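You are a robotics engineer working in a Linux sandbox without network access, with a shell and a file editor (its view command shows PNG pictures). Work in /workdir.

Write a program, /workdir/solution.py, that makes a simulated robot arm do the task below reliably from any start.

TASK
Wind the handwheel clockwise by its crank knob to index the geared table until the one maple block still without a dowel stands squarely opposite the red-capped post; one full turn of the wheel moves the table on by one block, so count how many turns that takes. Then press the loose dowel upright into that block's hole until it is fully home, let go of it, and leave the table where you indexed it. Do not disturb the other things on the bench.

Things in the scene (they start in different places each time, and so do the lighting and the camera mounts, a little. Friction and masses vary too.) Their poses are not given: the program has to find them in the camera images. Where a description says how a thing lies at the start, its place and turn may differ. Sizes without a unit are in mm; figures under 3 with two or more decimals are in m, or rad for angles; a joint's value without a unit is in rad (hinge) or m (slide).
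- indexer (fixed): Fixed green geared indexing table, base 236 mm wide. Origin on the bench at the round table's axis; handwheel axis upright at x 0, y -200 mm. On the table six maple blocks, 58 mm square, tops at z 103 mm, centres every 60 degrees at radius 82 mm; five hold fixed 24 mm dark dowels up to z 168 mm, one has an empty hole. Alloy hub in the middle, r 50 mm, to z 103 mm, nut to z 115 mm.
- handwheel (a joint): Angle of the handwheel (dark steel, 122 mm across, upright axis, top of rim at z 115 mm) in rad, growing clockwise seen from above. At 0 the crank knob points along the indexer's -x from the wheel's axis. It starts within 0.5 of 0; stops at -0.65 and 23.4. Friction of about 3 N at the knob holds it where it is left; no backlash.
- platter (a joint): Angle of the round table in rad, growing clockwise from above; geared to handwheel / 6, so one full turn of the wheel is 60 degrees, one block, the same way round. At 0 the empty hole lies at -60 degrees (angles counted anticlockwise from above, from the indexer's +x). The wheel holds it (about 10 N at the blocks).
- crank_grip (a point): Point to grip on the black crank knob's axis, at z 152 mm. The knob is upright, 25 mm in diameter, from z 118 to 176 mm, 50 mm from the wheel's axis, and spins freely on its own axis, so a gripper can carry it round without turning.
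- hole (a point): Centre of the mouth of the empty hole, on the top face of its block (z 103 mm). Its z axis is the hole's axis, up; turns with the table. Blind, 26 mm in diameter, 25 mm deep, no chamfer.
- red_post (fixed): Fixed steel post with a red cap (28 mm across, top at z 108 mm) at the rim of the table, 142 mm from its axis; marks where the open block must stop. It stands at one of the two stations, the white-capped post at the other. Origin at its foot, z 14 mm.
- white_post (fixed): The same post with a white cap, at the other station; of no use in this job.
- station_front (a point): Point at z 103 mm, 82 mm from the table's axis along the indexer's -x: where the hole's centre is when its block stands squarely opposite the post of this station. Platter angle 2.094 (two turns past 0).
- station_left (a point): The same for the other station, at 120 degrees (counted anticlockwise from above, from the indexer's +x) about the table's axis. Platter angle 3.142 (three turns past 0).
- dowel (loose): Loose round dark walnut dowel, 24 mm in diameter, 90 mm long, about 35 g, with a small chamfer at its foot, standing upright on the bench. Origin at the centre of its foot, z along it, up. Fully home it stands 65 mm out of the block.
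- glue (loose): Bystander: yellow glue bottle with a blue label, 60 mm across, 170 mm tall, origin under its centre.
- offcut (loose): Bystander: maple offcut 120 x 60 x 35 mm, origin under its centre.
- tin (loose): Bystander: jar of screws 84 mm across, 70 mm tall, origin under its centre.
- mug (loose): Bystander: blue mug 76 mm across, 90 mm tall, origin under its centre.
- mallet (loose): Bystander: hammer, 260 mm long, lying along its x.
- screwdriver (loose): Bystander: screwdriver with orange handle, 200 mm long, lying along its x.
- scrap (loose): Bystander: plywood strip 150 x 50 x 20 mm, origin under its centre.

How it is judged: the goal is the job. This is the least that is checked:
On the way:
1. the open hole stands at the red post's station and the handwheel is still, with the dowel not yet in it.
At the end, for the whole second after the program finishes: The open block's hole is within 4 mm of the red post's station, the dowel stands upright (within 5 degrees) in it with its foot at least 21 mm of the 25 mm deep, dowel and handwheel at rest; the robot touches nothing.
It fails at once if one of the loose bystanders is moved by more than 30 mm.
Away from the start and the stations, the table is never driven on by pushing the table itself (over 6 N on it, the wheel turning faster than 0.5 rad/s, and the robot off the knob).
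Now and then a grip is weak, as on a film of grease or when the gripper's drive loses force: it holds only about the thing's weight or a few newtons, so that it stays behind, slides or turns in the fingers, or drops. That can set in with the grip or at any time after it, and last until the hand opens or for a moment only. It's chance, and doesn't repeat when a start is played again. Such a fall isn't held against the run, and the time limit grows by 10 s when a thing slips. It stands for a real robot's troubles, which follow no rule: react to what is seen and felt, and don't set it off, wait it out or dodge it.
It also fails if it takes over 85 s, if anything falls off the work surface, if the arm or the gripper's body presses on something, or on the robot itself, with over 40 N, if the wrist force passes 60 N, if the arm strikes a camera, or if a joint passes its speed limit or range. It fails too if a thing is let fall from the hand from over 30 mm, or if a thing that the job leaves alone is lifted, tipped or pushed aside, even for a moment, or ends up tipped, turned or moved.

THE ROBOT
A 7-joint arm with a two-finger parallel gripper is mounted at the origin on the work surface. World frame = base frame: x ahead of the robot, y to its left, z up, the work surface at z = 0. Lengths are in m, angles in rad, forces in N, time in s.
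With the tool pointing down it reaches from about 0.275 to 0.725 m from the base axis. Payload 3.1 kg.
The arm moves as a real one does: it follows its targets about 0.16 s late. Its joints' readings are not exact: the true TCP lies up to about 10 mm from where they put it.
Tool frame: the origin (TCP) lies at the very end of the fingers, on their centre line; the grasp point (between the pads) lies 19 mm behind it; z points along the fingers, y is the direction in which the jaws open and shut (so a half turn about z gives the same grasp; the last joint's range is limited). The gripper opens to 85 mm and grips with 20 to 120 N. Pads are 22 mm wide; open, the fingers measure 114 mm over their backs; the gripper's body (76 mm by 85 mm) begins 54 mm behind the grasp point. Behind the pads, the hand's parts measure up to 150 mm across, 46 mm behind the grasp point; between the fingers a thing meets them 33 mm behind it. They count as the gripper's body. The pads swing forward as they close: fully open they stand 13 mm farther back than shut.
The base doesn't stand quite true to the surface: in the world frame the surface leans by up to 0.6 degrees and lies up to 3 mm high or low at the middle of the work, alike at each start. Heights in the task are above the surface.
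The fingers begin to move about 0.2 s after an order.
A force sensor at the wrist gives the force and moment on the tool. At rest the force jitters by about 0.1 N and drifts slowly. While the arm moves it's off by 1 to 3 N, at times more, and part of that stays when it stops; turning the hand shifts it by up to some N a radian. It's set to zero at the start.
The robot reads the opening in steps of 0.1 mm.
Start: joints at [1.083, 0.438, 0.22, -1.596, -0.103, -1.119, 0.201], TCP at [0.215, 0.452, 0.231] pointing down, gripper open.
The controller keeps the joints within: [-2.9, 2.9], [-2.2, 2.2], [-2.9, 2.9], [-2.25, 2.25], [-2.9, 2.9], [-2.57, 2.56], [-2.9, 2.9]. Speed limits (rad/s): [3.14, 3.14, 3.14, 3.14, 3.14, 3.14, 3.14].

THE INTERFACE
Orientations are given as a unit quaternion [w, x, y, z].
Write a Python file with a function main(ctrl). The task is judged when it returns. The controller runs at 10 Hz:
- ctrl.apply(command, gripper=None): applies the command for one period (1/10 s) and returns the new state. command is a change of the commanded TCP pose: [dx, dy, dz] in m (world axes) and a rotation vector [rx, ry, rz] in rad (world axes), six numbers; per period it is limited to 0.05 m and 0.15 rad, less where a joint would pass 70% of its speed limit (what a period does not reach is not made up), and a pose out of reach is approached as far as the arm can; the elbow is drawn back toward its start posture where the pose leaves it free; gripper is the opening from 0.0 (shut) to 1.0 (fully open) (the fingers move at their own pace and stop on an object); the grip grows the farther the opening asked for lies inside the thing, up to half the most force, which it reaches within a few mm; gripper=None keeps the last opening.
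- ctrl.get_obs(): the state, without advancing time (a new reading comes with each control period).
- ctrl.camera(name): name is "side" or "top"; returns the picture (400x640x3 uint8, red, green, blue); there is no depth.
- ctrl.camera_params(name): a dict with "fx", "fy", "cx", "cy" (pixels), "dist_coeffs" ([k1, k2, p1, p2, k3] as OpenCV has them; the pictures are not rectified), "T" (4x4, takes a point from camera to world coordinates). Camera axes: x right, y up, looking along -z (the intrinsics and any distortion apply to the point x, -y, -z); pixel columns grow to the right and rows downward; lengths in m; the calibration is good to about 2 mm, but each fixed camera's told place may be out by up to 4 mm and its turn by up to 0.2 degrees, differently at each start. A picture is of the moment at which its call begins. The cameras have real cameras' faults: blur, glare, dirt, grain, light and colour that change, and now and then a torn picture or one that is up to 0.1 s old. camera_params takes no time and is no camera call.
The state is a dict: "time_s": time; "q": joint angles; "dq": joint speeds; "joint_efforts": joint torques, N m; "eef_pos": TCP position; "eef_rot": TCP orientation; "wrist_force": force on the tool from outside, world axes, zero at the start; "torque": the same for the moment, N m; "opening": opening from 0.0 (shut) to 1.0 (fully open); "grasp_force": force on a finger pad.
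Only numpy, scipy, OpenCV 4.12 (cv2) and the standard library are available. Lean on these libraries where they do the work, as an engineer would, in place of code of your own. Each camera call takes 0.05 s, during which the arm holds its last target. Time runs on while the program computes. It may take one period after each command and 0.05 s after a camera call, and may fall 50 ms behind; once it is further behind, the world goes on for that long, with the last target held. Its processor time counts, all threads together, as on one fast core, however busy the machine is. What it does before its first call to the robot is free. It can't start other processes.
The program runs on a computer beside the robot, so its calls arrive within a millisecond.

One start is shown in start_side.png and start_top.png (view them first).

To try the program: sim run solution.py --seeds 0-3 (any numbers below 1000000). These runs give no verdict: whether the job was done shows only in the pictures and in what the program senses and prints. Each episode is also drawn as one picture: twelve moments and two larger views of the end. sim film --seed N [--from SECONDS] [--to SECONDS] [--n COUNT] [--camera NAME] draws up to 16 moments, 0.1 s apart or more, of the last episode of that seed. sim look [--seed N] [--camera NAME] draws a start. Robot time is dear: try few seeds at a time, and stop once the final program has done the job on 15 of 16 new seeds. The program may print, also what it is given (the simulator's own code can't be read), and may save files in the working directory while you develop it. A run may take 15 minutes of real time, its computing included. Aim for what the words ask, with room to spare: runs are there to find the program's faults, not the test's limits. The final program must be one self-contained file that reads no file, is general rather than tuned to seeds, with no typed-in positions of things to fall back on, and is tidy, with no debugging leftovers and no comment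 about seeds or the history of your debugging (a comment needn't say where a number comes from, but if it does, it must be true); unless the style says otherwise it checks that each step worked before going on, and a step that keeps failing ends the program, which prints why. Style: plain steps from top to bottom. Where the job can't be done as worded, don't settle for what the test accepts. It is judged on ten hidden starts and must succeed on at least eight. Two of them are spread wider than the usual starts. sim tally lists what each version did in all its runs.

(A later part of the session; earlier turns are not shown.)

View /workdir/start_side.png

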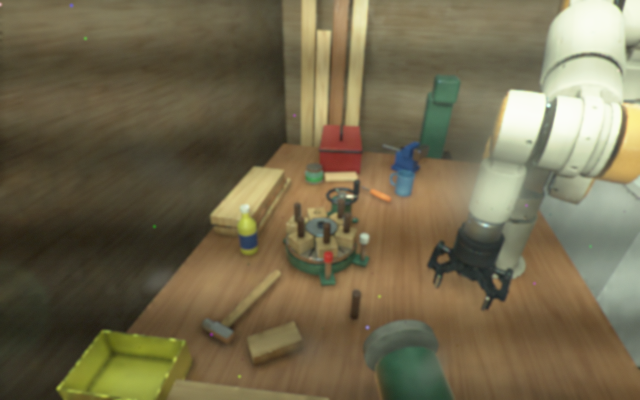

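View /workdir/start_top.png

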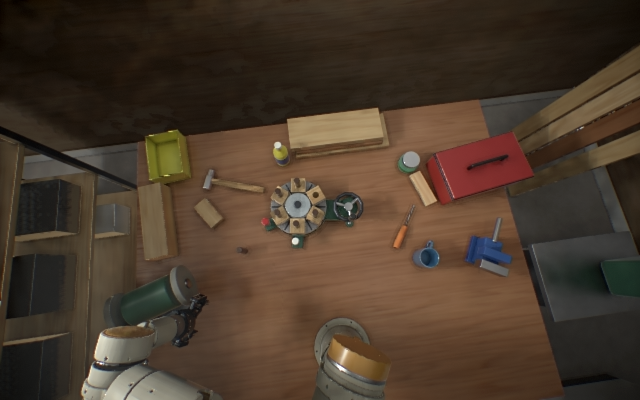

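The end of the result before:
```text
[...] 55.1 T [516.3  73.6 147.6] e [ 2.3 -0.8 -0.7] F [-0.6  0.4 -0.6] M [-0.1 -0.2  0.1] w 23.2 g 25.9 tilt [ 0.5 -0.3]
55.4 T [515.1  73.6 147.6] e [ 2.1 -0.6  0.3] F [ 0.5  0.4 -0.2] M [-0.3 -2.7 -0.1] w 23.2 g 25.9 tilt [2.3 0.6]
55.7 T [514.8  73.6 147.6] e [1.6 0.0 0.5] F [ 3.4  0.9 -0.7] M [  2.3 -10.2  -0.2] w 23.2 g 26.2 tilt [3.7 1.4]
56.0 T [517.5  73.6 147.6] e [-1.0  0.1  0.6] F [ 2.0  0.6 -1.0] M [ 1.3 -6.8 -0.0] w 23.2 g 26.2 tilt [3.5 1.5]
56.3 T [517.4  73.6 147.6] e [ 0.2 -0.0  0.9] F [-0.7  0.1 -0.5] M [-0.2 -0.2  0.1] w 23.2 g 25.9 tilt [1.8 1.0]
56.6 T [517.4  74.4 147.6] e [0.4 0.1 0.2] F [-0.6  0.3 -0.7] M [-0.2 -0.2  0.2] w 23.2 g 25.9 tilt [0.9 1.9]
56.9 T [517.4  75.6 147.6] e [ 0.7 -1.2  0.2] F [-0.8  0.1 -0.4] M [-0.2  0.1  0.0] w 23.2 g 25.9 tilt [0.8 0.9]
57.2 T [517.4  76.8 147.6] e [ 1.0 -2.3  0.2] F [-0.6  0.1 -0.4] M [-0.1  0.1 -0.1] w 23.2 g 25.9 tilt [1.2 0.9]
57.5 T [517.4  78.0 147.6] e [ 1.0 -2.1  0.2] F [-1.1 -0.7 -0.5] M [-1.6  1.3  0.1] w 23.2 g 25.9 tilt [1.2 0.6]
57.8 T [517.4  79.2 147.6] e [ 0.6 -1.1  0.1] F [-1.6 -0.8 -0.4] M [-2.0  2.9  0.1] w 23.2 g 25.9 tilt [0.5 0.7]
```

```bash
cd /workdir; cat > dev/src.py <<'E'
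"""Index the geared table with its handwheel, then press the loose dowel into the open block.

The cameras say roughly where things are. The arm's own position is uncertain by about a
centimetre, so the fingers feel for the crank knob and for the two fixed dowels beside the hole.
"""
import cv2
import numpy as np
from scipy.optimize import minimize
from scipy.spatial.transform import Rotation

# Dimensions from the task description, in m and rad.
BLOCK_RADIUS, BLOCK_TOP, HOLE_DEPTH = 0.082, 0.103, 0.025
WHEEL_DISTANCE, WHEEL_TOP, GEAR = 0.200, 0.115, 6
CRANK_RADIUS, KNOB_WIDTH = 0.050, 0.025
POST_RADIUS, POST_TOP = 0.142, 0.108
DOWEL_WIDTH, DOWEL_LENGTH, PEG_TOP = 0.024, 0.090, 0.168  # a peg is one of the five fixed dowels
HOLE_AT_ZERO, STATIONS = np.radians(-60), np.radians([180, 120])
STROKE = 0.085

# Working choices. Heights are those of the TCP.
MIN_REACH, MAX_REACH = 0.26, 0.74
TRAVEL_Z, HOVER_Z = 0.23, 0.195
KNOB_Z, PEG_Z, DOWEL_Z = 0.141, 0.145, 0.056
WHEEL_TOLERANCE = 0.13  # 1.8 mm at the hole
FIRM = DOWEL_WIDTH - 0.008  # the opening asked for to grip the dowel
UP = np.array([0.0, 0.0, 1.0])


class Failure(Exception):
    """A step did not work; the message says why."""


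def heading(angle):
    """Horizontal unit vector(s) at an angle from +x."""
    angle = np.asarray(angle, float)
    return np.stack([np.cos(angle), np.sin(angle), np.zeros_like(angle)], -1)


def bearing(vector):
    return np.arctan2(vector[1], vector[0])


def wrap(angle, period=2 * np.pi):
    return (angle + period / 2) % period - period / 2


def at_height(point, z):
    return np.array([point[0], point[1], z])


def rings(radii, count=48):
    """Points on concentric horizontal circles about the origin."""
    circle = heading(np.arange(count) * 2 * np.pi / count)
    return np.concatenate([radius * circle for radius in radii])


def climb(score, start, step):
    """The local maximum of score near start."""
    start = np.asarray(start, float)
    simplex = np.vstack([start, start + step * np.eye(len(start))])
    options = {"initial_simplex": simplex, "xatol": step / 50, "fatol": 1e-4}
    return minimize(lambda x: -score(x), start, method="Nelder-Mead", options=options).x


class Indexer:
    """Where the indexer's parts are, as the top camera has them."""

    def __init__(self, table, yaw):
        self.table, self.yaw = table, yaw
        self.wheel_axis = table + WHEEL_DISTANCE * heading(yaw - np.pi / 2)
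        self.posts = table + POST_RADIUS * heading(yaw + STATIONS)

    def crank_bearing(self, wheel):
        return self.yaw + np.pi - wheel

    def blocks(self, wheel):
        """The centres of the six blocks' tops, anticlockwise from the open one."""
        angles = self.yaw + HOLE_AT_ZERO - wheel / GEAR + np.arange(6) * np.pi / 3
        return self.table + BLOCK_RADIUS * heading(angles) + BLOCK_TOP * UP


# ---------------------------------------------------------------- seeing

class View:
    """The median of a few pictures from one camera, looked up by world points."""

    def __init__(self, ctrl, name, frames=5):
        self.params = ctrl.camera_params(name)
        self.pose = np.array(self.params["T"])
        stack = np.stack([ctrl.camera(name) for _ in range(frames)])
        picture = np.sort(stack, axis=0)[frames // 2].astype(np.float32)
        self.image = np.log(cv2.GaussianBlur(picture, (0, 0), 0.6) + 8)

    @property
    def eye(self):
        return self.pose[:3, 3]

    def project(self, points):
        p = self.params
        local = (points - self.eye) @ self.pose[:3, :3]
        ideal = local[..., :2] * [1, -1] / -local[..., 2:]
        r2 = (ideal ** 2).sum(-1, keepdims=True)
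        k1, k2 = p["dist_coeffs"][:2]
        return ideal * (1 + k1 * r2 + k2 * r2 ** 2) * [p["fx"], p["fy"]] + [p["cx"], p["cy"]]

    def pixels(self, uv):
        """Log colour at pixel positions."""
        grid = uv.reshape(-1, uv.shape[-2], 2).astype(np.float32)
        colours = cv2.remap(self.image, grid, None, cv2.INTER_LINEAR, borderMode=cv2.BORDER_REPLICATE)
        return colours.reshape(uv.shape[:-1] + (3,))

    def colour(self, points):
        return self.pixels(self.project(points))


def indexer_sketch(yaw, cell):
    """A rough plan of the indexer in log colour (rows along x, columns along y), centred on the table."""
    reach = int(0.27 / cell)
    sketch = np.full((2 * reach + 1, 2 * reach + 1, 3), (150, 105, 75), np.uint8)

    def disc(centre, radius, colour):
        pixel = tuple(int(16 * (reach + c / cell)) for c in centre[1::-1])
        cv2.circle(sketch, pixel, int(16 * radius / cell), colour, -1, cv2.LINE_AA, 4)

    model = Indexer(np.zeros(3), yaw)
    disc(0.65 * model.wheel_axis, 0.04, (45, 85, 60))
    disc(model.table, 0.112, (115, 110, 110))
    for block in model.blocks(0):
        disc(block, 0.031, (205, 165, 115))
        disc(block, 0.013, (100, 75, 60))
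    disc(model.table, 0.05, (190, 195, 195))
    disc(model.table, 0.014, (75, 75, 75))
    disc(model.wheel_axis, 0.061, (50, 60, 55))
    disc(model.wheel_axis, 0.015, (175, 175, 175))
    return np.log(sketch.astype(np.float32) + 8)


def find_indexer(top):
    """Match the sketch to a plan of the bench, then fit the circles of the hub and of the handwheel."""
    cell = 0.006

    def detail(image):
        return image - cv2.GaussianBlur(image, (0, 0), 0.03 / cell)

    def contrast(centre, z, inner, outer, channel):
        """How much brighter it is on the inner circles than on the outer ones."""
        inside, outside = (top.colour(at_height(centre, z) + rings(radii)) for radii in (inner, outer))
        return inside[:, channel].mean() - outside[:, channel].mean()

    xs, ys = np.arange(-0.05, 1.10, cell), np.arange(-0.70, 0.70, cell)
    grid = np.stack(np.meshgrid(xs, ys, [BLOCK_TOP], indexing="ij"), -1)[:, :, 0]
    plan = detail(top.colour(grid))
    matches = []
    for yaw in np.radians(np.arange(-90, 91, 6)):
        sketch = detail(indexer_sketch(yaw, cell))
        size = len(sketch)
        _, match, _, (col, row) = cv2.minMaxLoc(cv2.matchTemplate(plan, sketch, cv2.TM_CCORR))
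        match /= np.linalg.norm(sketch) * np.linalg.norm(plan[row:row + size, col:col + size])
        matches.append((match, yaw, row + size // 2, col + size // 2))
    match, yaw, row, col = max(matches)

    table = climb(lambda c: contrast(c, BLOCK_TOP, [0.044, 0.047], [0.052, 0.054], 2)
                  - 0.3 * contrast(c, WHEEL_TOP, [0.006, 0.010], [0.018, 0.022], 2), grid[row, col, :2], 0.004)
    table = at_height(table, 0)
    wheel = climb(lambda c: 0.5 * contrast(c, WHEEL_TOP, [0.006, 0.011], [0.019, 0.023], 0)
                  - contrast(c, WHEEL_TOP - 0.005, [0.054, 0.058], [0.064, 0.068], 0),
                  Indexer(table, yaw).wheel_axis[:2], 0.004)
    span = wheel - table[:2]
    if match < 0.2 or abs(np.linalg.norm(span) - WHEEL_DISTANCE) > 0.008:
        raise Failure("the indexer is not to be seen")
    return Indexer(table, bearing(span) + np.pi / 2)


def red_station(top, indexer):
    """The station (an angle in the indexer's frame) whose post has the red cap."""
    caps = top.colour(indexer.posts[:, None] + POST_TOP * UP + rings([0.003, 0.007], 8))
    redness = (caps[..., 0] - caps[..., 1]).mean(1)
    if np.ptp(redness) < 0.05:
        raise Failure("the red post cannot be told from the white one")
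    return STATIONS[np.argmax(redness)]


def read_wheel(top, indexer, expected):
    """The handwheel's angle from its three bright spokes: the one within 60 degrees of the expected."""
    angles = expected + np.radians(np.arange(-60, 60, 0.5))
    spokes = heading(indexer.crank_bearing(angles)[:, None] + np.arange(3) * 2 * np.pi / 3)
    radii = np.linspace(0.022, 0.042, 6)[:, None, None, None]
    brightness = top.colour(indexer.wheel_axis + (WHEEL_TOP - 0.003) * UP + radii * spokes)[..., 2].mean((0, 2))
    return angles[np.argmax(cv2.GaussianBlur(brightness[None], (0, 0), 6))]


def open_block(top, blocks):
    """The index of the block that shows bare wood where a dowel's head would hide it."""
    bareness = []
    for block in blocks:
        away = bearing(block - top.eye)
        head = block + (PEG_TOP - BLOCK_TOP) * UP + 0.005 * heading(away) + rings([0.002], 6)
        wood = block + 0.021 * heading(away + np.radians([100, 120, 140, 220, 240, 260]))
        bareness.append(top.colour(head)[:, :2].mean() - top.colour(wood)[:, :2].mean())
    print('  bare',np.array(bareness)) #DBG
    return np.argmax(bareness)


def rod_fit(view, starts, ends):
    """How well (up to 1) each pair of end points fits a dark dowel on a lighter ground."""
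    a, b = view.project(starts), view.project(ends)
    sight = (starts + ends) / 2 - view.eye
    distance = np.linalg.norm(sight, axis=-1, keepdims=True)
    radius = view.params["fx"] * DOWEL_WIDTH / 2 / distance
    end_on = np.abs((sight * (ends - starts)).sum(-1, keepdims=True)) / distance
    bulge = radius * end_on / np.linalg.norm(ends - starts, axis=-1, keepdims=True)
    along = (b - a) / (np.linalg.norm(b - a, axis=-1, keepdims=True) + 1e-9)
    across = along[:, ::-1] * [1, -1]
    axis = a[:, None] + np.linspace(0.05, 0.95, 5)[:, None] * (b - a)[:, None]

    def edge(points, normal, offset):
        inner, outer = (view.pixels(points + (normal * (offset + d))[:, None]) for d in (-1.7, 1.7))
        return np.tanh((outer - inner)[..., :2].mean(-1) / 0.4)

    left, right = edge(axis, across, radius), edge(axis, -across, radius)
    tips = edge(a[:, None], -along, bulge) + edge(b[:, None], along, bulge)
    return (0.25 * (left + right).sum(1) + 0.5 * np.minimum(left, right).sum(1) + tips[:, 0]) / 7


def align_side_view(side, blocks):
    """Shift the side camera so that it shows the pegs where the top camera has them."""
    def fit(xy):
        pegs = blocks[1:] + at_height(xy, 0)
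        return rod_fit(side, pegs, pegs + (PEG_TOP - BLOCK_TOP) * UP).mean()

    side.pose[:2, 3] -= max((climb(fit, [0, y], 0.004) for y in (-0.008, 0.008)), key=fit)


def free_bench(side, indexer, hand, cell):
    """Points of the bench within reach that are clear of, and not hidden by, the indexer and the hand."""
    span = np.arange(-MAX_REACH, MAX_REACH, cell)
    points = np.stack(np.meshgrid(span[span > 0.1], span, [0.0]), -1).reshape(-1, 3)
    reach = np.linalg.norm(points, axis=1)
    keep = (reach > MIN_REACH) & (reach < MAX_REACH)
    sight = at_height(side.eye, 0) - points
    for centre, radius in ((indexer.table, 0.15), (indexer.wheel_axis, 0.09), (at_height(hand, 0), 0.12)):
        nearest = np.clip(((centre - points) * sight).sum(1) / (sight ** 2).sum(1), 0, 0.25)
        keep &= np.linalg.norm(points + nearest[:, None] * sight - centre, axis=1) > radius
    return points[keep]


def find_dowel(top, side, indexer, hand):
    """The foot of the loose dowel standing on the bench."""
    def fit(feet):
        heads = feet + DOWEL_LENGTH * UP
        return 0.4 * rod_fit(top, feet, heads) + 0.6 * rod_fit(side, feet, heads)

    places = free_bench(side, indexer, hand, 0.005)
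    fits = fit(places)
    sc=fits;i=np.argmax(sc);j=np.argmax(np.where(np.linalg.norm(places-places[i],axis=1)>.04,sc,-9));print('  dowel',places[i,:2],sc[i].round(2),'next',places[j,:2],sc[j].round(2)) #DBG
    if fits.max() < 0.3:
        raise Failure("no dowel is seen standing on the bench")
    return at_height(climb(lambda xy: fit(at_height(xy, 0)[None])[0], places[np.argmax(fits), :2], 0.003), 0)


# ---------------------------------------------------------------- moving and feeling

def tool_down(jaw):
    """The tool pointing down with its jaws opening along the given heading."""
    y = heading(jaw)
    return Rotation.from_matrix(np.column_stack([np.cross(y, -UP), y, -UP]))


def easy_jaw(jaw, place, turn=0.0):
    """jaw or its opposite, whichever leaves the last joint room for a further turn at that place."""
    neutral = bearing(place) - np.pi / 2 - turn / 2
    return neutral + wrap(jaw - neutral, np.pi)


def eased(seconds):
    """Fractions of a way that starts and ends gently, one per control period."""
    speeds = np.convolve(np.ones(max(1, int(np.ceil(10 * seconds)))), [1, 2, 2, 1])
    return np.cumsum(speeds) / speeds.sum()


class Arm:
    """Absolute targets on top of the controller's incremental commands."""

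    def __init__(self, ctrl):
        self.ctrl, self.obs = ctrl, ctrl.get_obs()
        self.target = self.position
        self.rotation = Rotation.from_quat(self.obs["eef_rot"], scalar_first=True)
        self.jaw = bearing(self.rotation.apply([0, 1, 0]))

    @property
    def position(self):
        return np.array(self.obs["eef_pos"])

    @property
    def force(self):
        return np.array(self.obs["wrist_force"])

    @property
    def width(self):
        return self.obs["opening"] * STROKE

    def holds(self, diameter):
        return abs(self.width - diameter) < 0.003 and self.obs["grasp_force"] > 0.1

    def step(self, target=None, rotation=None, width=None):
        target = self.target if target is None else target
        rotation = self.rotation if rotation is None else rotation
        command = np.r_[target - self.target, (rotation * self.rotation.inv()).as_rotvec()]
        self.obs = self.ctrl.apply(command, None if width is None else float(width / STROKE))
        self.target, self.rotation = np.array(target), rotation

    def wait(self, periods, width=None):
        """Stand still; returns the mean wrist force of the last few periods."""
        forces = []
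        for _ in range(periods):
            self.step(width=width)
            forces.append(self.force)
        return np.mean(forces[-3:], axis=0)

    def move(self, goal, jaw=None, speed=0.35, width=None):
        """A straight move with the tool pointing down and its jaws turning to the heading jaw."""
        start, jaw_start = self.target, self.jaw
        self.jaw = self.jaw if jaw is None else jaw
        for s in eased(max(np.linalg.norm(goal - start) / speed, abs(self.jaw - jaw_start) / 1.4)):
            self.step(start + s * (goal - start), tool_down(jaw_start + s * (self.jaw - jaw_start)), width)

    def rise(self, z=TRAVEL_Z, speed=0.3):
        if z > self.target[2]:
            self.move(at_height(self.target, z), speed=speed)


def lower_around(arm, z):
    """Go down around something with open fingers; back off if they land on it."""
    zero, start = arm.wait(1), arm.target
    for s in eased((start[2] - z) / 0.09):
        arm.step(at_height(start, start[2] + s * (z - start[2])))
        if arm.force[2] - zero[2] > 6:
            arm.step(arm.position + 0.02 * UP)
            raise Failure("the fingers landed on something")


def pinch(arm, diameter):
    """Close slowly until a pad meets an upright pin; returns the pin's place along the jaws' line."""
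    zero = arm.wait(3)
    opening, axis = arm.width, heading(arm.jaw)
    for width in np.arange(opening - 0.0013, diameter - 0.006, -0.0013):
        arm.step(width=width)
        push = (arm.force - zero) @ axis
        if abs(push) > 1.5 or arm.obs["grasp_force"] > 1.5:
            pin = arm.position + np.sign(push) * (arm.width - diameter) / 2 * axis
            print('  pinch t %.1f off %.1f w %.1f push %.1f g %.1f'%(arm.obs['time_s'],(pin-arm.target)@axis*1e3,arm.width*1e3,push,arm.obs['grasp_force'])) #DBG
            arm.wait(3, width=opening)
            return at_height(pin, arm.target[2])
    arm.wait(4, width=opening)
    raise Failure("the fingers found nothing to feel")


def touch_down(arm, lowest, speed):
    """Creep down until something pushes back, and ease off; returns the TCP's height there, or None."""
    zero = arm.wait(2)
    while arm.target[2] > lowest:
        arm.step(arm.target - 0.1 * speed * UP)
        if arm.force[2] - zero[2] > 4:
            height = arm.position[2]
            arm.step(at_height(arm.target, height))
            return height
    return None


# ---------------------------------------------------------------- the steps of the job

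def look(arm):
    """Draw the arm back out of both cameras' way and take their views."""
    arm.rise()
    park = at_height(0.42 * heading(-1.0), TRAVEL_Z)
    arm.move(park, easy_jaw(arm.jaw, park))
    arm.wait(1)
    return View(arm.ctrl, "top"), View(arm.ctrl, "side")


def grip_knob(arm, knob, crank, feel):
    """Grip the knob across the crank, if asked after feeling for it both ways; returns its place."""
    jaw = easy_jaw(crank, knob, np.pi / 2)
    arm.move(at_height(knob, TRAVEL_Z), jaw if feel else jaw + np.pi / 2, width=0.068)
    arm.move(at_height(knob, HOVER_Z))
    lower_around(arm, KNOB_Z)
    if feel:
        arm.wait(1, width=0.06)
        arm.move(pinch(arm, KNOB_WIDTH), jaw + np.pi / 2, width=0.05)
        arm.move(pinch(arm, KNOB_WIDTH))
    arm.wait(7, width=KNOB_WIDTH - 0.0015)
    if not arm.holds(KNOB_WIDTH):
        raise Failure("the knob is not between the pads")
    return at_height(arm.target, 0)


def wind(arm, axis, angle):
    """Carry the knob clockwise round the axis, yielding outward and upward; returns the angle covered."""
    zero, sag = arm.wait(2), arm.target[2] - arm.position[2]
    start = bearing(arm.target - axis)
    rate, ramp = 0.17, 0.025  # rad per period, and its change per period
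    done, speed, push = 0.0, 0.0, np.zeros(3)
    while done != angle and arm.holds(KNOB_WIDTH) and np.linalg.norm(arm.force - zero) < 42:
        push += 0.6 * (arm.force - zero - push)
        left = angle - done
        allowed = np.interp(np.linalg.norm(push), [10, 25], [rate, rate / 2])
        speed = min(allowed, speed + ramp, np.sqrt(1.5 * ramp * abs(left)))
        done = angle if abs(left) <= speed else done + np.sign(left) * speed
        radius = CRANK_RADIUS + 0.0002 * push @ heading(bearing(arm.position - axis))
        height = arm.position[2] + sag + 0.00012 * push[2]
        arm.step(at_height(axis + radius * heading(start - done), height))
    covered = done + wrap(start - done - bearing(arm.position - axis))
    arm.wait(4)
    print('  wound %.2f of %.2f t %.1f'%(covered,angle,arm.obs['time_s'])) #DBG
    return covered


def index_table(arm, indexer, wheel, goal):
    """Wind until the cameras show the wheel at the goal.

    Returns the wheel's angle, the shift from the top camera's places to the arm's, and the last views."""
    shift = None
    for _ in range(4):
        crank = indexer.crank_bearing(wheel)
        seen = indexer.wheel_axis + CRANK_RADIUS * heading(crank)
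        try:
            shift = grip_knob(arm, seen if shift is None else seen + shift, crank, feel=shift is None) - seen
            wheel += wind(arm, indexer.wheel_axis + shift, goal - wheel)
        except Failure as failure:
            print(f"Winding: {failure}.")
        arm.wait(4, width=0.068)
        top, side = look(arm)
        wheel = read_wheel(top, indexer, wheel)
        print('  wheel err %.3f t %.1f'%(wheel-goal,arm.obs['time_s']),shift) #DBG
        if abs(wheel - goal) < WHEEL_TOLERANCE:
            if open_block(top, indexer.blocks(wheel)) != 0:
                raise Failure("the block at the red post is not the open one")
            return wheel, shift, top, side
        print(f"The wheel is {goal - wheel:+.2f} rad from its goal; taking the knob again.")
    raise Failure("the handwheel could not be wound to the red post's station")


def feel_hole(arm, blocks, shift):
    """The hole's place as the arm has it: it lies one block spacing from the peg on either side."""
    lines, distances = [], []
    for peg in blocks[[1, -1]]:
        line = heading(bearing(blocks[0] - peg))
        arm.move(at_height(peg + shift, HOVER_Z), easy_jaw(bearing(line), peg), width=0.058)
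        lower_around(arm, PEG_Z)
        arm.wait(1, width=0.044)
        felt = pinch(arm, DOWEL_WIDTH)
        shift = shift + ((felt - peg - shift) @ line) * line
        lines.append(line[:2])
        distances.append(felt @ line + BLOCK_RADIUS)
        arm.rise(HOVER_Z)
    return at_height(np.linalg.solve(lines, distances), 0)


def pick_dowel(arm, foot, obstacle):
    """Centre the standing dowel with one squeeze, grip it crosswise and lift it.

    The jaws keep 45 degrees off the obstacle and first close nearer y, which the cameras see worse."""
    jaw, turn = bearing(obstacle - foot) + np.pi / 4, np.pi / 2
    if abs(np.sin(jaw)) < abs(np.cos(jaw)):
        jaw, turn = jaw + turn, -turn
    jaw = easy_jaw(jaw, foot, turn)
    arm.move(at_height(foot, max(arm.target[2], 0.12)), jaw, width=0.068)
    arm.move(at_height(foot, 0.115))
    lower_around(arm, DOWEL_Z)
    for width in np.linspace(0.056, DOWEL_WIDTH - 0.002, 8):
        arm.step(width=width)
    arm.wait(3)
    arm.wait(3, width=0.054)
    arm.move(arm.target, jaw + turn)
    for width in np.linspace(0.044, FIRM, 7):
        arm.step(width=width)
    arm.wait(2)
    arm.rise(DOWEL_Z + 0.06, speed=0.15)
    if not arm.holds(DOWEL_WIDTH):
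        raise Failure("the dowel did not come up with the hand")


def carry(arm, place):
    """Take the held dowel over everything on the table to above a place."""
    clear = DOWEL_Z + PEG_TOP + 0.035
    arm.rise(clear, speed=0.25)
    arm.move(at_height(place, clear), speed=0.3)
    if not arm.holds(DOWEL_WIDTH):
        raise Failure("the dowel slipped out of the fingers")


def insert(arm, hole):
    """Lower the held dowel to the hole's bottom; if it lands on the block, slide it along a spiral.

    The slow part begins high, as the dowel may have slid down in the fingers."""
    mouth = at_height(hole, BLOCK_TOP + DOWEL_Z)
    arm.move(mouth + 0.03 * UP, speed=0.15)
    zero, aim = arm.wait(3), arm.target
    pitch = 0.0016 / (2 * np.pi)  # of the spiral, in m per rad
    turn, walls, lowest = 0.0, 0, np.inf
    while pitch * turn < 0.0045:
        if not arm.holds(DOWEL_WIDTH):
            raise Failure("the dowel slipped out of the fingers")
        push, depth = arm.force - zero, mouth[2] - arm.position[2]
        sideways = np.linalg.norm(push[:2])
        if arm.position[2] < lowest - 0.001:
            lowest, walls = arm.position[2], 0
        on_bottom = push[2] > 5 and (depth > 0.7 * HOLE_DEPTH or walls >= 5)
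        if on_bottom or depth > HOLE_DEPTH + 0.004:
            print('  bottom t %.1f turn %.1f walls %d'%(arm.obs['time_s'],turn,walls),(arm.position-mouth)*1e3,push) #DBG
            return
        if sideways > max(2, push[2]):
            aim = aim + 0.00006 * at_height(push, 0)
            walls += push[2] > 2
        elif push[2] > 2:
            turn += min(0.7, 0.0008 / (pitch * turn + 1e-4))
        elif turn == 0 and depth < 0:
            aim = aim + 0.15 * at_height(mouth - arm.position, 0)
        fastest = 0.0012 if depth < -0.006 and turn == 0 else 0.0008
        descent = fastest if push[2] < 1.5 else np.clip(0.00006 * (6 - push[2]), -0.0015, 0.0003)
        if turn>0: print('   s %.1f'%arm.obs['time_s'],(arm.position-mouth)*1e3,push,'%.1f'%turn,walls,'g %.0f'%arm.obs['grasp_force']) #DBG
        arm.step(at_height(aim + pitch * turn * heading(turn), arm.target[2] - descent))
    raise Failure("the dowel does not enter the hole")


def put_back(arm, foot):
    """Stand the held dowel on the bench again, so that it can be gripped afresh."""
    carry(arm, foot)
    arm.move(at_height(foot, DOWEL_Z + 0.03), speed=0.2)
    touch_down(arm, DOWEL_Z - 0.012, 0.012)


def press_on(arm, place):
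    """Press on a dowel's head with shut fingers; returns the TCP's height there."""
    arm.move(at_height(place, HOVER_Z), width=0)
    arm.move(at_height(place, PEG_TOP + 0.013), speed=0.1)
    height = touch_down(arm, PEG_TOP - 0.012, 0.008)
    arm.wait(1)
    arm.rise(HOVER_Z)
    if height is None:
        raise Failure("there is no dowel where one should stand")
    return height


def job(arm):
    # 1. Find the indexer and the red post, and count the turns.
    top = View(arm.ctrl, "top")
    indexer = find_indexer(top)
    wheel = read_wheel(top, indexer, 0.0)
    goal = GEAR * ((HOLE_AT_ZERO - red_station(top, indexer)) % (2 * np.pi))
    print(f"The open block is {(goal - wheel) / (2 * np.pi):.2f} turns from the red post.")

    # 2. Wind the open block round to it.
    wheel, shift, top, side = index_table(arm, indexer, wheel, goal)
    blocks = indexer.blocks(wheel)
    align_side_view(side, blocks)
    foot = find_dowel(top, side, indexer, arm.position)

    # 3. Feel exactly where the hole is.
    hole = feel_hole(arm, blocks, shift)
    shift = hole - at_height(blocks[0], 0)
    print('  shift',shift*1e3,arm.obs['time_s']) #DBG

    # 4. Fetch the dowel and put it in.
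    for _ in range(3):
        try:
            post = min(indexer.posts, key=lambda post: np.linalg.norm(post - foot))
            pick_dowel(arm, foot + shift, post + shift)
            carry(arm, hole)
            insert(arm, hole)
            break
        except Failure as failure:
            print(f"Placing the dowel: {failure}.")
        if arm.holds(DOWEL_WIDTH):
            put_back(arm, foot + shift)
        arm.wait(4, width=0.068)
        top, side = look(arm)
        align_side_view(side, blocks)
        foot = find_dowel(top, side, indexer, arm.position)
    else:
        raise Failure("the dowel could not be put into the hole")

    # 5. Let go, press it home, and check that it stands as high as the peg beside it.
    arm.wait(4, width=0.05)
    arm.rise(HOVER_Z)
    arm.wait(3, width=0)
    proud = press_on(arm, hole) - press_on(arm, blocks[1] + shift)
    if abs(proud) > 0.002:
        raise Failure(f"the dowel stands {1000 * proud:.1f} mm higher than its neighbour")
    print(f"Done: the dowel is home, within {1000 * abs(proud):.1f} mm of its neighbour's height.")


def main(ctrl):
    np.set_printoptions(precision=3,suppress=True,linewidth=200) #DBG
    arm = Arm(ctrl)
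    try:
        job(arm)
    except Failure as failure:
        print(f"Stopped: {failure}.")
E
cat > dev/t_ins.py <<'E'

def job(arm):
    np.set_printoptions(precision=1)
    top,side = View(arm.ctrl, "top"),View(arm.ctrl, "side")
    indexer = find_indexer(top); wheel = read_wheel(top, indexer, 0.0)
    blocks=indexer.blocks(wheel); align_side_view(side,blocks)
    foot = find_dowel(top, side, indexer, arm.position)
    hole=feel_hole(arm,blocks,np.array([.008,0,0])); shift = hole - at_height(blocks[0], 0)
    pick_dowel(arm,foot+shift,indexer.posts[1]);carry(arm,hole)
    global DOWEL_Z
    for off,dz in (((.003,0),0),((-.001,-.003),0),((0,0),.016),((-.003,.001),.016)):
        print('TRIAL',off,dz); DOWEL_Z=.056-dz
        if arm.obs['time_s']>74: break
        try: insert(arm,hole+at_height(off,0))
        except Failure as f: print(f)
        arm.rise(.185,speed=.06)
E
cat dev/src.py dev/t_ins.py dev/tail.py > dev/e3.py; sim run dev/e3.py --seeds 2
```

```text
seed 2: ran (69.44 s, 0.24 s of it while the program computed)
  peaks (forces smoothed over 0.04 s; joint_speed as a share of its limit): {'wrist_N': 28.32, 'joint_speed': 0.44}
  printed:
      dowel [0.6 0.4] 0.71 next [ 0.3 -0.6] 0.39
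      pinch t 6.0 off -0.1 w 23.5 push 2.0 g 13.0
      pinch t 11.5 off -1.0 w 27.1 push -3.5 g 1.9
    TRIAL (0.003, 0) 0
       s 26.4 [ 0.1 -0.1  0.7] [-1.3  0.5  5.9] 0.7 0 g 59
       s 26.5 [ 0.2 -0.2  0.5] [-3.   0.9 12.1] 1.4 0 g 59
       s 26.6 [ 0.3 -0.2  0.4] [-2.9  0.8 13.9] 2.1 0 g 60
       s 26.7 [ 0.3 -0.2  0.4] [-2.8  0.3 13.6] 2.8 0 g 60
       s 26.8 [ 0.3 -0.1  0.4] [-2.7  0.2 13.2] 3.5 0 g 60
       s 26.9 [ 0.3 -0.1  0.4] [-2.1  0.9 14. ] 4.2 0 g 60
       s 27.0 [ 0.3 -0.1  0.4] [-1.7  1.2 14.7] 4.9 0 g 60
       s 27.1 [ 0.3 -0.2  0.4] [-1.6  1.1 14.6] 5.5 0 g 60
       s 27.2 [ 0.3 -0.2  0.4] [-1.7  1.1 14.6] 6.0 0 g 60
       s 27.3 [ 0.3 -0.2  0.4] [-1.6  1.  12.4] 6.5 0 g 60
       s 27.4 [ 0.3 -0.2  0.6] [-1.   0.8  4.5] 7.0 0 g 59
       s 27.5 [ 0.2 -0.5  0.8] [-0.  -0.2  0.3] 7.0 0 g 59
       s 27.6 [ 0.1 -0.6  1.3] [-0.  -0.2 -0.1] 7.0 0 g 59
       s 27.7 [ 0.7 -0.3  1.5] [0.1 0.4 0.1] 7.0 0 g 59
       s 27.8 [0.8 0.2 1.5] [-0.2  0.1 -0.1] 7.0 0 g 59
       s 27.9 [0.8 0.1 1.5] [-0.1  0.1 -0.1] 7.0 0 g 59
       s 28.0 [0.6 0.2 0.9] [ 0.  -0.7 -0. ] 7.0 0 g 59
       s 28.1 [1.  0.6 0.6] [-1.8 -0.8  9.4] 7.4 0 g 59
       s 28.2 [1.6 0.7 0.6] [-2.5 -0.7 14.7] 7.8 0 g 60
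       s 28.3 [2.1 1.1 0.6] [-2.4 -1.9 14.5] 8.2 0 g 60
       s 28.4 [2.6 1.7 0.6] [-1.1 -1.3 12.4] 8.5 0 g 60
       s 28.5 [2.6 1.8 0.6] [-0.6 -1.9 17.1] 8.9 0 g 60
       s 28.6 [2.5 1.8 0.5] [ 0.1 -2.  22.7] 9.2 0 g 61
       s 28.7 [2.4 1.8 0.5] [ 2.  -2.1 19.2] 9.6 0 g 60
       s 28.8 [2.  2.1 0.6] [ 2.7 -1.4 12.3] 9.9 0 g 60
       s 28.9 [1.5 2.3 0.6] [ 1.4 -0.4  7.8] 10.2 0 g 60
       s 29.0 [1.4 2.4 0.7] [ 1.3 -0.7  6.4] 10.5 0 g 59
       s 29.1 [1.4 2.3 0.7] [ 1.1 -0.8  6.5] 10.8 0 g 59
       s 29.2 [1.4 2.3 0.7] [ 0.9 -0.7  6.8] 11.0 0 g 59
       s 29.3 [1.1 2.4 0.7] [ 1.4 -0.1  5.9] 11.3 0 g 59
       s 29.4 [0.6 2.2 0.8] [0.2 0.4 0.7] 11.3 0 g 59
       s 29.5 [0.8 0.1 1.6] [0.6 0.4 0.4] 11.3 0 g 59
       s 29.6 [ 1.3 -1.2  1.9] [ 0.2 -0.2  0. ] 11.3 0 g 59
       s 29.7 [ 1.2 -2.   1.9] [-0.2  0.1 -0. ] 11.3 0 g 59
       s 29.8 [ 1.2 -2.3  1.9] [-0.2  0.  -0.2] 11.3 0 g 59
       s 29.9 [ 1.2 -2.4  1.9] [-0.3 -0.  -0.1] 11.3 0 g 59
       s 30.0 [ 1.8 -2.3  1. ] [-0.  -0.2 -0.2] 11.3 0 g 59
       s 30.1 [ 2.5 -2.8  0.7] [-2.1  1.5 11.6] 11.6 0 g 60
       s 30.2 [ 2.8 -3.   0.6] [-2.8  1.9 17.4] 11.9 0 g 60
       s 30.3 [ 2.9 -3.   0.6] [-3.5  2.1 22.1] 12.1 0 g 61
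       s 30.4 [ 2.9 -3.   0.6] [-3.9  2.2 24.1] 12.4 0 g 61
       s 30.5 [ 3.2 -3.1  0.6] [-3.2  1.8 18.7] 12.6 0 g 61
       s 30.6 [ 3.7 -3.2  0.7] [-0.7  0.2  9.2] 12.8 0 g 60
       s 30.7 [ 3.6 -3.2  0.8] [0.7 0.2 3.4] 13.1 0 g 59
       s 30.8 [ 2.8 -3.3  0.8] [ 0.1 -0.2  1.7] 13.1 0 g 59
       s 30.9 [ 2.5 -2.9  0.8] [-0.1 -0.9  2.1] 13.3 0 g 59
       s 31.0 [ 2.6 -1.2  0.8] [-0.1 -0.4  2. ] 13.3 0 g 59
       s 31.1 [2.7 0.4 0.8] [ 0.  -0.4  2.2] 13.5 0 g 59
       s 31.2 [2.8 1.5 0.8] [ 0.1 -0.9  2.5] 13.8 0 g 59
       s 31.3 [2.8 2.2 0.8] [ 0.1 -1.   2.4] 14.0 0 g 59
       s 31.4 [2.6 2.9 0.7] [ 1.6 -0.9  6.5] 14.2 0 g 59
       s 31.5 [2.5 3.1 0.6] [ 0.9 -2.3 18.2] 14.4 0 g 60
       s 31.6 [2.4 3.2 0.5] [ 1.1 -3.  25.5] 14.6 0 g 61
       s 31.7 [2.2 3.3 0.5] [ 3.9 -3.7 20.6] 14.8 0 g 61
       s 31.8 [0.9 4.3 0.6] [ 1.9 -1.2 14.5] 15.1 0 g 60
       s 31.9 [-0.4  4.7  0.6] [ 1.8 -0.3  8.9] 15.3 0 g 60
       s 32.0 [-1.5  4.8  0.6] [1.1 0.  6.1] 15.5 0 g 59
       s 32.1 [-2.5  4.9  0.6] [1.1 0.1 4.5] 15.7 0 g 59
       s 32.2 [-4.   4.4  0.7] [-0.2  0.   0.4] 15.7 0 g 59
       s 32.3 [-4.9  3.4  1.3] [0.2 0.4 0.4] 15.7 0 g 59
       s 32.4 [-4.3  3.1  1.8] [-0.1  0.3 -0.1] 15.7 0 g 59
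       s 32.5 [-4.1  2.7  1.5] [-0.3  0.3 -0.1] 15.7 0 g 59
       s 32.6 [-4.   1.5  1.3] [-0.3  0.  -0.3] 15.7 0 g 59
       s 32.7 [-3.8  0.9  1. ] [-0.3 -0.  -0. ] 15.7 0 g 59
       s 32.8 [-3.6  0.6  0.9] [-0.4  0.4 -0. ] 15.7 0 g 59
       s 32.9 [-3.4  0.5  0.6] [-0.1 -0.1 -0.2] 15.7 0 g 59
       s 33.0 [-3.2  0.4  0.4] [-0.1  0.2  0.2] 15.7 0 g 59
       s 33.1 [-3.3  0.3 -0.9] [ 0.  -0.2 -0.3] 15.7 0 g 59
       s 33.2 [-3.8  0.3 -2.7] [-0.  -0.3 -0.3] 15.7 0 g 59
       s 33.3 [-4.   0.3 -4. ] [0.1 0.4 0. ] 15.7 0 g 59
       s 33.4 [-4.   0.2 -5. ] [ 0.3 -0.   0.1] 15.7 0 g 59
       s 33.5 [-4.1  0.1 -6. ] [-0.1  0.1  0. ] 15.7 0 g 59
       s 33.6 [-4.1 -0.  -6.8] [0.1 0.4 0.1] 15.7 0 g 59
       s 33.7 [-4.  -0.4 -7.6] [ 0.  -0.2  0.1] 15.7 0 g 59
       s 33.8 [-4.  -0.5 -8.4] [ 0.2  0.4 -0. ] 15.7 0 g 59
       s 33.9 [-3.9 -0.6 -9.2] [ 0.8  0.2 -0. ] 15.7 0 g 59
       s 34.0 [ -3.8  -0.7 -10. ] [1.1 1.  0.3] 15.7 0 g 59
       s 34.1 [ -3.7  -0.9 -10.8] [1.4 1.3 0.7] 15.7 0 g 59
       s 34.2 [ -3.8  -0.8 -11.5] [1.8 0.9 0.3] 15.7 0 g 59
       s 34.3 [ -4.   -0.5 -12.4] [1.1 0.7 0.5] 15.7 0 g 59
       s 34.4 [ -4.   -0.3 -13.2] [0.8 0.3 0.3] 15.7 0 g 59
       s 34.5 [ -4.   -0.1 -14. ] [0.6 0.4 0.1] 15.7 0 g 59
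       s 34.6 [ -4.    0.  -14.9] [ 0.5  0.1 -0. ] 15.7 0 g 59
       s 34.7 [ -4.1   0.1 -15.7] [-0.   0.2 -0.2] 15.7 0 g 59
       s 34.8 [ -4.    0.1 -16.4] [ 0.2 -0.2  0.2] 15.7 0 g 59
       s 34.9 [ -4.    0.1 -17.2] [-0.1 -0.1 -0. ] 15.7 0 g 59
       s 35.0 [ -4.    0.2 -18. ] [ 0.  -0.  -0.2] 15.7 0 g 59
       s 35.1 [ -4.    0.2 -18.8] [ 0.  -0.1 -0.2] 15.7 0 g 59
       s 35.2 [ -4.    0.2 -19.7] [ 0.2 -0.2 -0.1] 15.7 0 g 59
       s 35.3 [ -4.    0.2 -20.4] [-0.  -0.1 -0. ] 15.7 0 g 59
       s 35.4 [ -3.9   0.2 -21.2] [-0.1  0.3  0.2] 15.7 0 g 59
       s 35.5 [ -3.9   0.2 -22. ] [-0.2  0.2 -0.1] 15.7 0 g 59
       s 35.6 [ -3.9   0.2 -22.8] [ 0.1  0.1 -0.1] 15.7 0 g 59
       s 35.7 [ -3.9   0.2 -23.6] [ 0.   0.1 -0.3] 15.7 0 g 59
      bottom t 35.8 turn 15.7 walls 0 [ -3.9   0.3 -24.3] [-0.6  0.8  5.9]
    TRIAL (-0.001, -0.003) 0
       s 40.5 [ 0.1 -0.   0.6] [-1.   0.8  5.7] 0.7 0 g 60
       s 40.6 [ 0.3 -0.1  0.5] [-2.3  1.6 12.2] 1.4 0 g 60
       s 40.7 [ 0.3 -0.1  0.4] [-2.8  1.5 13.9] 2.1 0 g 60
       s 40.8 [ 0.3 -0.   0.4] [-2.7  1.2 13.5] 2.8 0 g 60
       s 40.9 [0.3 0.  0.4] [-2.6  0.9 13.1] 3.5 0 g 60
       s 41.0 [0.2 0.  0.4] [-1.6  1.5 15. ] 4.2 0 g 60
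       s 41.1 [0.2 0.  0.3] [-1.3  1.7 15.4] 4.9 0 g 60
       s 41.2 [0.2 0.  0.3] [-1.2  1.7 15.4] 5.5 0 g 60
       s 41.3 [ 0.2 -0.   0.3] [-1.2  1.6 15.3] 6.0 0 g 60
       s 41.4 [0.2 0.  0.4] [-1.1  1.3 12.5] 6.5 0 g 60
       s 41.5 [ 0.2 -0.   0.6] [-0.1  1.   5.2] 7.0 0 g 60
       s 41.6 [ 0.1 -0.3  0.7] [0.5 0.1 1. ] 7.0 0 g 59
       s 41.7 [-0.1 -0.4  1.1] [-0.1  0.1 -0.3] 7.0 0 g 59
       s 41.8 [0.5 0.5 1.4] [ 0.1  0.1 -0.5] 7.0 0 g 59
       s 41.9 [0.7 0.7 1.4] [ 0.  -0.  -0.1] 7.0 0 g 59
       s 42.0 [0.7 0.5 1.4] [ 0.1  0.  -0. ] 7.0 0 g 59
       s 42.1 [0.7 0.4 1.4] [-0.2 -0.1 -0. ] 7.0 0 g 59
       s 42.2 [1.2 0.6 0.9] [ 0.3 -0.3 -0.1] 7.0 0 g 59
       s 42.3 [1.8 0.7 0.2] [-1.6  0.8  7.2] 7.4 0 g 59
       s 42.4 [ 2.2  0.8 -0. ] [-3.5  1.9 12.6] 7.8 0 g 60
       s 42.5 [ 2.4  1.1 -0.1] [-4.   0.  10.4] 8.2 0 g 60
       s 42.6 [ 2.7  1.8 -0.2] [-2.2  0.4 13.6] 8.5 0 g 60
       s 42.7 [ 1.5  2.5 -2.2] [ 0.1  0.9 -0.9] 8.5 0 g 59
       s 42.8 [ 0.3  2.4 -2.6] [0.5 0.1 0.8] 8.5 0 g 59
       s 42.9 [-0.1  2.5 -3.5] [ 2.4  1.2 -0.7] 8.5 0 g 59
       s 43.0 [-0.1  2.2 -3.7] [3.1 2.2 0.9] 8.5 0 g 59
       s 43.1 [-0.2  2.2 -3.9] [3.9 2.2 1. ] 8.5 0 g 59
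       s 43.2 [-0.3  2.2 -4.2] [4.  2.6 0.9] 8.5 0 g 59
       s 43.3 [-0.2  2.2 -4.3] [3.8 2.7 0.8] 8.5 0 g 59
       s 43.4 [-0.2  2.2 -4.4] [3.3 2.6 0.7] 8.5 0 g 59
       s 43.5 [-0.1  2.2 -4.5] [2.4 1.9 0.7] 8.5 0 g 59
       s 43.6 [-0.   2.2 -4.6] [1.3 1.3 0.6] 8.5 0 g 59
       s 43.7 [-0.   2.3 -6.1] [1.2 0.9 0.2] 8.5 0 g 59
       s 43.8 [-0.1  2.6 -7.9] [1.7 0.6 0. ] 8.5 0 g 59
       s 43.9 [-0.1  2.7 -9.2] [1.9 0.1 0. ] 8.5 0 g 59
       s 44.0 [ -0.2   2.9 -10.2] [1.4 0.2 0.2] 8.5 0 g 59
       s 44.1 [ -0.1   3.  -11.1] [1.9 0.1 0.3] 8.5 0 g 59
       s 44.2 [ -0.1   2.9 -11.9] [1.5 0.6 0.3] 8.5 0 g 59
       s 44.3 [ -0.1   2.8 -12.8] [1.6 0.4 0.3] 8.5 0 g 59
       s 44.4 [ -0.1   2.7 -13.5] [1.5 0.3 0.4] 8.5 0 g 59
       s 44.5 [ -0.    2.7 -14.3] [1.2 0.2 0.2] 8.5 0 g 59
       s 44.6 [ -0.1   2.7 -15.1] [1.4 0.2 0.1] 8.5 0 g 59
       s 44.7 [ -0.    2.7 -16. ] [1.4 0.7 0.4] 8.5 0 g 59
       s 44.8 [ -0.    2.6 -16.8] [1.4 0.4 0.2] 8.5 0 g 59
       s 44.9 [ -0.    2.6 -17.5] [1.1 0.2 0.4] 8.5 0 g 59
       s 45.0 [ -0.    2.6 -18.4] [1.4 0.3 0.3] 8.5 0 g 59
       s 45.1 [ -0.    2.6 -19.1] [1.4 0.6 0.3] 8.5 0 g 59
       s 45.2 [ -0.    2.6 -19.9] [1.  0.3 0.4] 8.5 0 g 59
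       s 45.3 [ -0.    2.6 -20.7] [1.2 0.6 0.4] 8.5 0 g 59
       s 45.4 [  0.    2.7 -21.6] [1.4 0.8 0.3] 8.5 0 g 59
       s 45.5 [ -0.    2.6 -22.4] [1.5 0.3 0.2] 8.5 0 g 59
       s 45.6 [  0.    2.6 -23.1] [1.4 0.4 0.3] 8.5 0 g 59
       s 45.7 [  0.    2.6 -23.9] [ 1.6  0.4 -0.1] 8.5 0 g 59
      bottom t 45.8 turn 8.5 walls 0 [  0.1   2.6 -24.3] [0.1 1.7 6.5]
    TRIAL (0, 0) 0.016
       s 51.6 [ 0.2 -0.  -8.3] [-0.2  0.2  4.2] 0.7 0 g 60
       s 51.7 [ 0.4 -0.1 -8.4] [-1.6  1.3 11.5] 1.4 0 g 61
       s 51.8 [ 0.5 -0.2 -8.4] [-2.3  1.3 14.8] 2.1 0 g 61
       s 51.9 [ 0.5 -0.1 -8.4] [-2.3  0.8 14.1] 2.8 0 g 61
       s 52.0 [ 0.5 -0.1 -8.4] [-1.9  0.7 13.9] 3.5 0 g 61
       s 52.1 [ 0.5 -0.1 -8.4] [-0.9  1.3 15.8] 4.2 0 g 61
       s 52.2 [ 0.5 -0.1 -8.4] [-0.7  1.6 16.2] 4.9 0 g 61
       s 52.3 [ 0.4 -0.1 -8.4] [-0.7  1.4 16.2] 5.5 0 g 61
       s 52.4 [ 0.4 -0.1 -8.4] [-0.7  1.6 16.2] 6.0 0 g 61
       s 52.5 [ 0.4 -0.1 -8.4] [ 0.2  1.3 12.9] 6.5 0 g 61
       s 52.6 [ 0.4 -0.1 -8.3] [0.9 0.8 4.3] 7.0 0 g 60
       s 52.7 [-0.4 -0.5 -8.3] [-0.3 -0.  -0. ] 7.0 0 g 60
       s 52.8 [-0.2 -0.5 -7.7] [-0.2 -0.4  0.3] 7.0 0 g 60
       s 52.9 [ 0.4  0.3 -7.6] [0.5 0.1 0.1] 7.0 0 g 60
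       s 53.0 [ 0.5  0.5 -7.6] [ 0.3 -0.2 -0.1] 7.0 0 g 60
       s 53.1 [ 0.5  0.5 -7.5] [0.1 0.2 0.2] 7.0 0 g 60
       s 53.2 [ 0.5  0.4 -7.5] [0.2 0.  0.1] 7.0 0 g 60
       s 53.3 [ 1.   0.5 -7.5] [-1.3 -0.2  0.6] 7.0 0 g 59
       s 53.4 [ 1.1  0.5 -8.1] [-3.2 -0.6  1.1] 7.0 0 g 60
       s 53.5 [ 1.2  0.4 -8.4] [-7.8  0.9 17.3] 7.4 0 g 61
       s 53.6 [ 1.3  0.4 -8.4] [-9.6  0.1 20.8] 7.8 0 g 62
       s 53.7 [ 1.3  0.6 -8.5] [-9.7 -1.2 20.6] 8.2 0 g 62
       s 53.8 [ 1.2  0.7 -8.5] [-8.4 -1.8 23.9] 8.5 0 g 62
       s 53.9 [ 1.1  0.8 -8.5] [-7.3 -2.3 27.7] 8.9 0 g 62
       s 54.0 [ 1.   0.9 -8.5] [-3.9 -2.7 21.5] 9.2 0 g 62
       s 54.1 [ 0.8  1.2 -8.4] [-0.4 -3.   8.6] 9.6 0 g 60
       s 54.2 [ 0.2  1.5 -8.3] [ 0.2 -2.5  1.7] 9.6 0 g 60
       s 54.3 [-0.6  1.5 -8. ] [ 1.4 -3.  -0.9] 9.6 0 g 59
       s 54.4 [-0.9  1.3 -7.1] [ 2.9 -2.5 -0.7] 9.6 0 g 59
       s 54.5 [-1.1  1.1 -6.8] [ 3.9 -2.   0.5] 9.6 0 g 60
       s 54.6 [-1.2  1.  -7. ] [ 4.2 -1.7  1. ] 9.6 0 g 60
       s 54.7 [-1.2  1.  -7.1] [ 3.7 -1.2  0.8] 9.6 0 g 60
       s 54.8 [-1.2  0.5 -7.4] [ 2.7 -0.5  0.5] 9.6 0 g 60
       s 54.9 [-1.2  0.1 -7.5] [1.7 0.4 0.3] 9.6 0 g 60
       s 55.0 [-1.1 -0.3 -8.2] [1.5 0.7 0.2] 9.6 0 g 60
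       s 55.1 [-0.8 -0.5 -8.4] [-2.5  2.7 22.7] 9.9 0 g 62
       s 55.2 [-0.8 -0.6 -8.5] [-3.6  3.7 26.4] 10.2 0 g 62
       s 55.3 [-0.7 -0.7 -8.5] [-3.6  4.  26.7] 10.5 0 g 62
       s 55.4 [-0.5 -1.1 -8.5] [-2.7  6.8 26.5] 10.8 0 g 62
       s 55.5 [-0.3 -1.3 -8.4] [-1.8  8.3 24.2] 11.0 0 g 62
       s 55.6 [-0.1 -1.4 -8.4] [ 0.2  9.8 12.3] 11.3 0 g 61
       s 55.7 [-0.1 -1.5 -8.2] [1.3 9.1 0.9] 11.3 0 g 60
       s 55.8 [-0.  -1.6 -7.8] [ 0.7  8.9 -1.1] 11.3 0 g 59
       s 55.9 [ 0.1 -1.5 -7.7] [-0.6  8.7  2.3] 11.3 1 g 60
       s 56.0 [ 0.1 -1.5 -8.2] [-0.   8.6  3.9] 11.3 2 g 60
       s 56.1 [ 0.1 -1.5 -8.3] [-0.4  8.7  6.4] 11.3 3 g 60
       s 56.2 [ 0.1 -1.5 -8.3] [-0.4  8.9  6.7] 11.3 4 g 60
       s 56.3 [ 0.1 -1.5 -8.3] [-0.3  8.7  6.7] 11.3 5 g 60
      bottom t 56.4 turn 11.3 walls 5 [ 0.1 -1.5 -8.3] [-0.3  9.   6.6]
    TRIAL (-0.003, 0.001) 0.016
       s 59.6 [ 0.2 -0.2 16.5] [-0.5  0.3  5.4] 0.7 0 g 60
       s 59.7 [ 0.4 -0.4 16.2] [-2.3  1.1 12.7] 1.4 0 g 61
       s 59.8 [ 0.5 -0.4 16.1] [-2.7  1.3 15.2] 2.1 0 g 61
       s 59.9 [ 0.5 -0.4 16.1] [-2.7  1.2 14.8] 2.8 0 g 61
       s 60.0 [ 0.4 -0.3 16.1] [-2.5  0.9 14.8] 3.5 0 g 61
       s 60.1 [ 0.4 -0.3 16.1] [-1.4  1.3 16.5] 4.2 0 g 61
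       s 60.2 [ 0.4 -0.3 16.1] [-1.5  1.3 16.8] 4.9 0 g 61
       s 60.3 [ 0.4 -0.3 16.1] [-1.3  1.4 16.6] 5.5 0 g 61
       s 60.4 [ 0.4 -0.3 16.1] [-1.4  1.4 16.8] 6.0 0 g 61
       s 60.5 [ 0.3 -0.3 16.2] [-0.4  1.3 12.8] 6.5 0 g 61
       s 60.6 [ 0.2 -0.4 16.3] [0.2 0.9 5.3] 7.0 0 g 60
       s 60.7 [-0.  -0.7 16.6] [0.2 0.1 0.9] 7.0 0 g 60
       s 60.8 [-0.1 -0.4 16.9] [-0.1  0.1 -0. ] 7.0 0 g 60
       s 60.9 [ 0.5  0.4 17.1] [-0.   0.3  0. ] 7.0 0 g 60
       s 61.0 [ 0.6  0.4 17.2] [-0.1  0.1 -0.3] 7.0 0 g 60
       s 61.1 [ 0.7  0.3 17.2] [ 0.   0.2 -0.1] 7.0 0 g 60
       s 61.2 [ 0.7  0.2 17.2] [-0.1  0.2 -0.2] 7.0 0 g 60
       s 61.3 [ 1.4  0.3 17.2] [-0.1  0.5 -0.2] 7.0 0 g 60
       s 61.4 [ 2.6  0.5 17.2] [0.1 0.1 0. ] 7.0 0 g 60
       s 61.5 [ 3.   0.6 16.1] [0. 0. 0.] 7.0 0 g 60
       s 61.6 [ 3.1  0.4 15. ] [ 0.1 -0.9  0.1] 7.0 0 g 60
       s 61.7 [ 2.6  0.5 13.4] [ 0.4 -1.4  1.4] 7.0 0 g 60
       s 61.8 [ 2.4  0.5 12.4] [ 1.2 -2.7  0.6] 7.0 0 g 60
       s 61.9 [ 2.4  0.7 11.6] [ 1.4 -4.   1. ] 7.0 0 g 60
       s 62.0 [ 2.3  0.5 10.7] [ 2.  -3.4  0.6] 7.0 0 g 60
       s 62.1 [2.2 0.5 9.8] [ 2.2 -3.3  0.7] 7.0 0 g 60
       s 62.2 [2.2 0.4 8.9] [ 2.6 -3.1  0.7] 7.0 0 g 60
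       s 62.3 [2.2 0.4 8. ] [ 2.5 -3.   0.7] 7.0 0 g 60
       s 62.4 [2.2 0.3 7.1] [ 2.4 -3.   0.7] 7.0 0 g 60
       s 62.5 [2.2 0.3 6.3] [ 2.1 -2.4  0.9] 7.0 0 g 60
       s 62.6 [2.3 0.2 5.4] [ 1.8 -1.9  0.4] 7.0 0 g 60
       s 62.7 [2.3 0.2 4.6] [ 1.8 -1.8  0.6] 7.0 0 g 60
       s 62.8 [2.4 0.1 3.7] [ 1.7 -1.4  0.4] 7.0 0 g 60
       s 62.9 [2.4 0.1 2.9] [ 1.1 -0.5  0.3] 7.0 0 g 60
       s 63.0 [2.5 0.  2.1] [ 1.  -0.1  0.2] 7.0 0 g 60
       s 63.1 [ 2.5 -0.   1.3] [ 0.6 -0.1  0.5] 7.0 0 g 60
       s 63.2 [ 2.5 -0.1  0.5] [-0.1  0.2  0. ] 7.0 0 g 60
       s 63.3 [ 2.6 -0.3 -0.2] [-0.3  0.4 -0.2] 7.0 0 g 60
       s 63.4 [ 2.7 -0.5 -1. ] [ 0.  -0.   0.1] 7.0 0 g 60
       s 63.5 [ 2.7 -0.7 -1.7] [0.6 0.3 0. ] 7.0 0 g 60
       s 63.6 [ 2.8 -0.8 -2.5] [0.4 0.1 0.1] 7.0 0 g 60
       s 63.7 [ 2.8 -1.  -3.3] [ 0.2  0.3 -0.2] 7.0 0 g 60
       s 63.8 [ 2.8 -1.1 -4.1] [-0.   0.5  0. ] 7.0 0 g 60
       s 63.9 [ 2.8 -1.3 -4.9] [ 0.1  0.3 -0.2] 7.0 0 g 60
       s 64.0 [ 2.8 -1.4 -5.7] [ 0.  -0.1 -0.2] 7.0 0 g 60
       s 64.1 [ 2.8 -1.5 -6.5] [-0.   0.1 -0.1] 7.0 0 g 60
       s 64.2 [ 2.8 -1.6 -7.3] [-0.2  0.4 -0.1] 7.0 0 g 60
       s 64.3 [ 2.8 -1.7 -8.1] [ 0.1  0.5 -0.2] 7.0 0 g 60
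       s 64.4 [ 3.  -1.8 -8.4] [-1.7  1.6  8.6] 7.4 0 g 60
       s 64.5 [ 3.1 -1.9 -8.4] [-3.1  2.7 15.4] 7.8 0 g 61
       s 64.6 [ 3.2 -1.9 -8.4] [-2.6  3.3 18.8] 8.2 0 g 61
       s 64.7 [ 3.1 -1.8 -8.5] [-1.6  2.9 22.9] 8.5 0 g 61
       s 64.8 [ 3.1 -1.8 -8.5] [-0.3  3.3 27.3] 8.9 0 g 62
       s 64.9 [ 3.  -1.8 -8.5] [ 1.6  3.9 26.2] 9.2 0 g 62
       s 65.0 [ 2.5 -1.7 -8.4] [ 4.   3.1 14. ] 9.6 0 g 61
       s 65.1 [ 2.  -1.5 -8.4] [5.7 2.8 4.1] 9.6 1 g 60
       s 65.2 [ 1.7 -1.4 -8.3] [ 6.3  3.3 -0.5] 9.6 1 g 60
       s 65.3 [ 1.8 -1.4 -8.3] [ 5.9  3.4 -0.5] 9.6 1 g 60
       s 65.4 [ 1.8 -1.4 -8.3] [ 6.   3.4 -0.4] 9.6 1 g 60
       s 65.5 [ 1.8 -1.4 -8.3] [ 6.1  3.4 -0.3] 9.6 1 g 60
       s 65.6 [ 1.8 -1.4 -8.3] [ 6.2  3.3 -0.3] 9.6 1 g 60
       s 65.7 [ 1.8 -1.4 -8.3] [ 6.1  3.4 -0.4] 9.6 1 g 60
       s 65.8 [ 1.8 -1.4 -8.3] [4.3 3.6 4. ] 9.6 2 g 60
       s 65.9 [ 1.9 -1.5 -8.4] [ 2.4  4.5 15.4] 9.9 2 g 61
       s 66.0 [ 1.9 -1.5 -8.5] [ 1.7  4.8 19.9] 10.2 2 g 62
       s 66.1 [ 2.  -1.5 -8.5] [ 0.7  4.7 18.2] 10.5 2 g 61
       s 66.2 [ 2.1 -1.6 -8.4] [-0.6  3.9 13.6] 10.8 2 g 61
       s 66.3 [ 2.5 -1.8 -8.4] [-0.7  2.6  6.5] 11.0 2 g 60
       s 66.4 [ 2.6 -1.8 -8.3] [-0.8  2.5  5.1] 11.3 2 g 60
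       s 66.5 [ 2.9 -1.9 -8.3] [-0.6  3.   2.4] 11.3 3 g 60
       s 66.6 [ 3.4 -1.8 -8.2] [-0.8  2.4  0.5] 11.3 3 g 60
       s 66.7 [ 3.7 -1.9 -8.3] [-3.2  3.7  2.3] 11.3 4 g 60
       s 66.8 [ 3.8 -2.  -8.3] [-4.9  5.3  6. ] 11.3 5 g 60
      bottom t 66.9 turn 11.3 walls 5 [ 3.8 -2.  -8.3] [-4.8  5.3  6.5]
    LOG /workdir/logs/8_628.pkl
seed 2 drawn, picture: /workdir/pics/film_24_2.png
1 run
```

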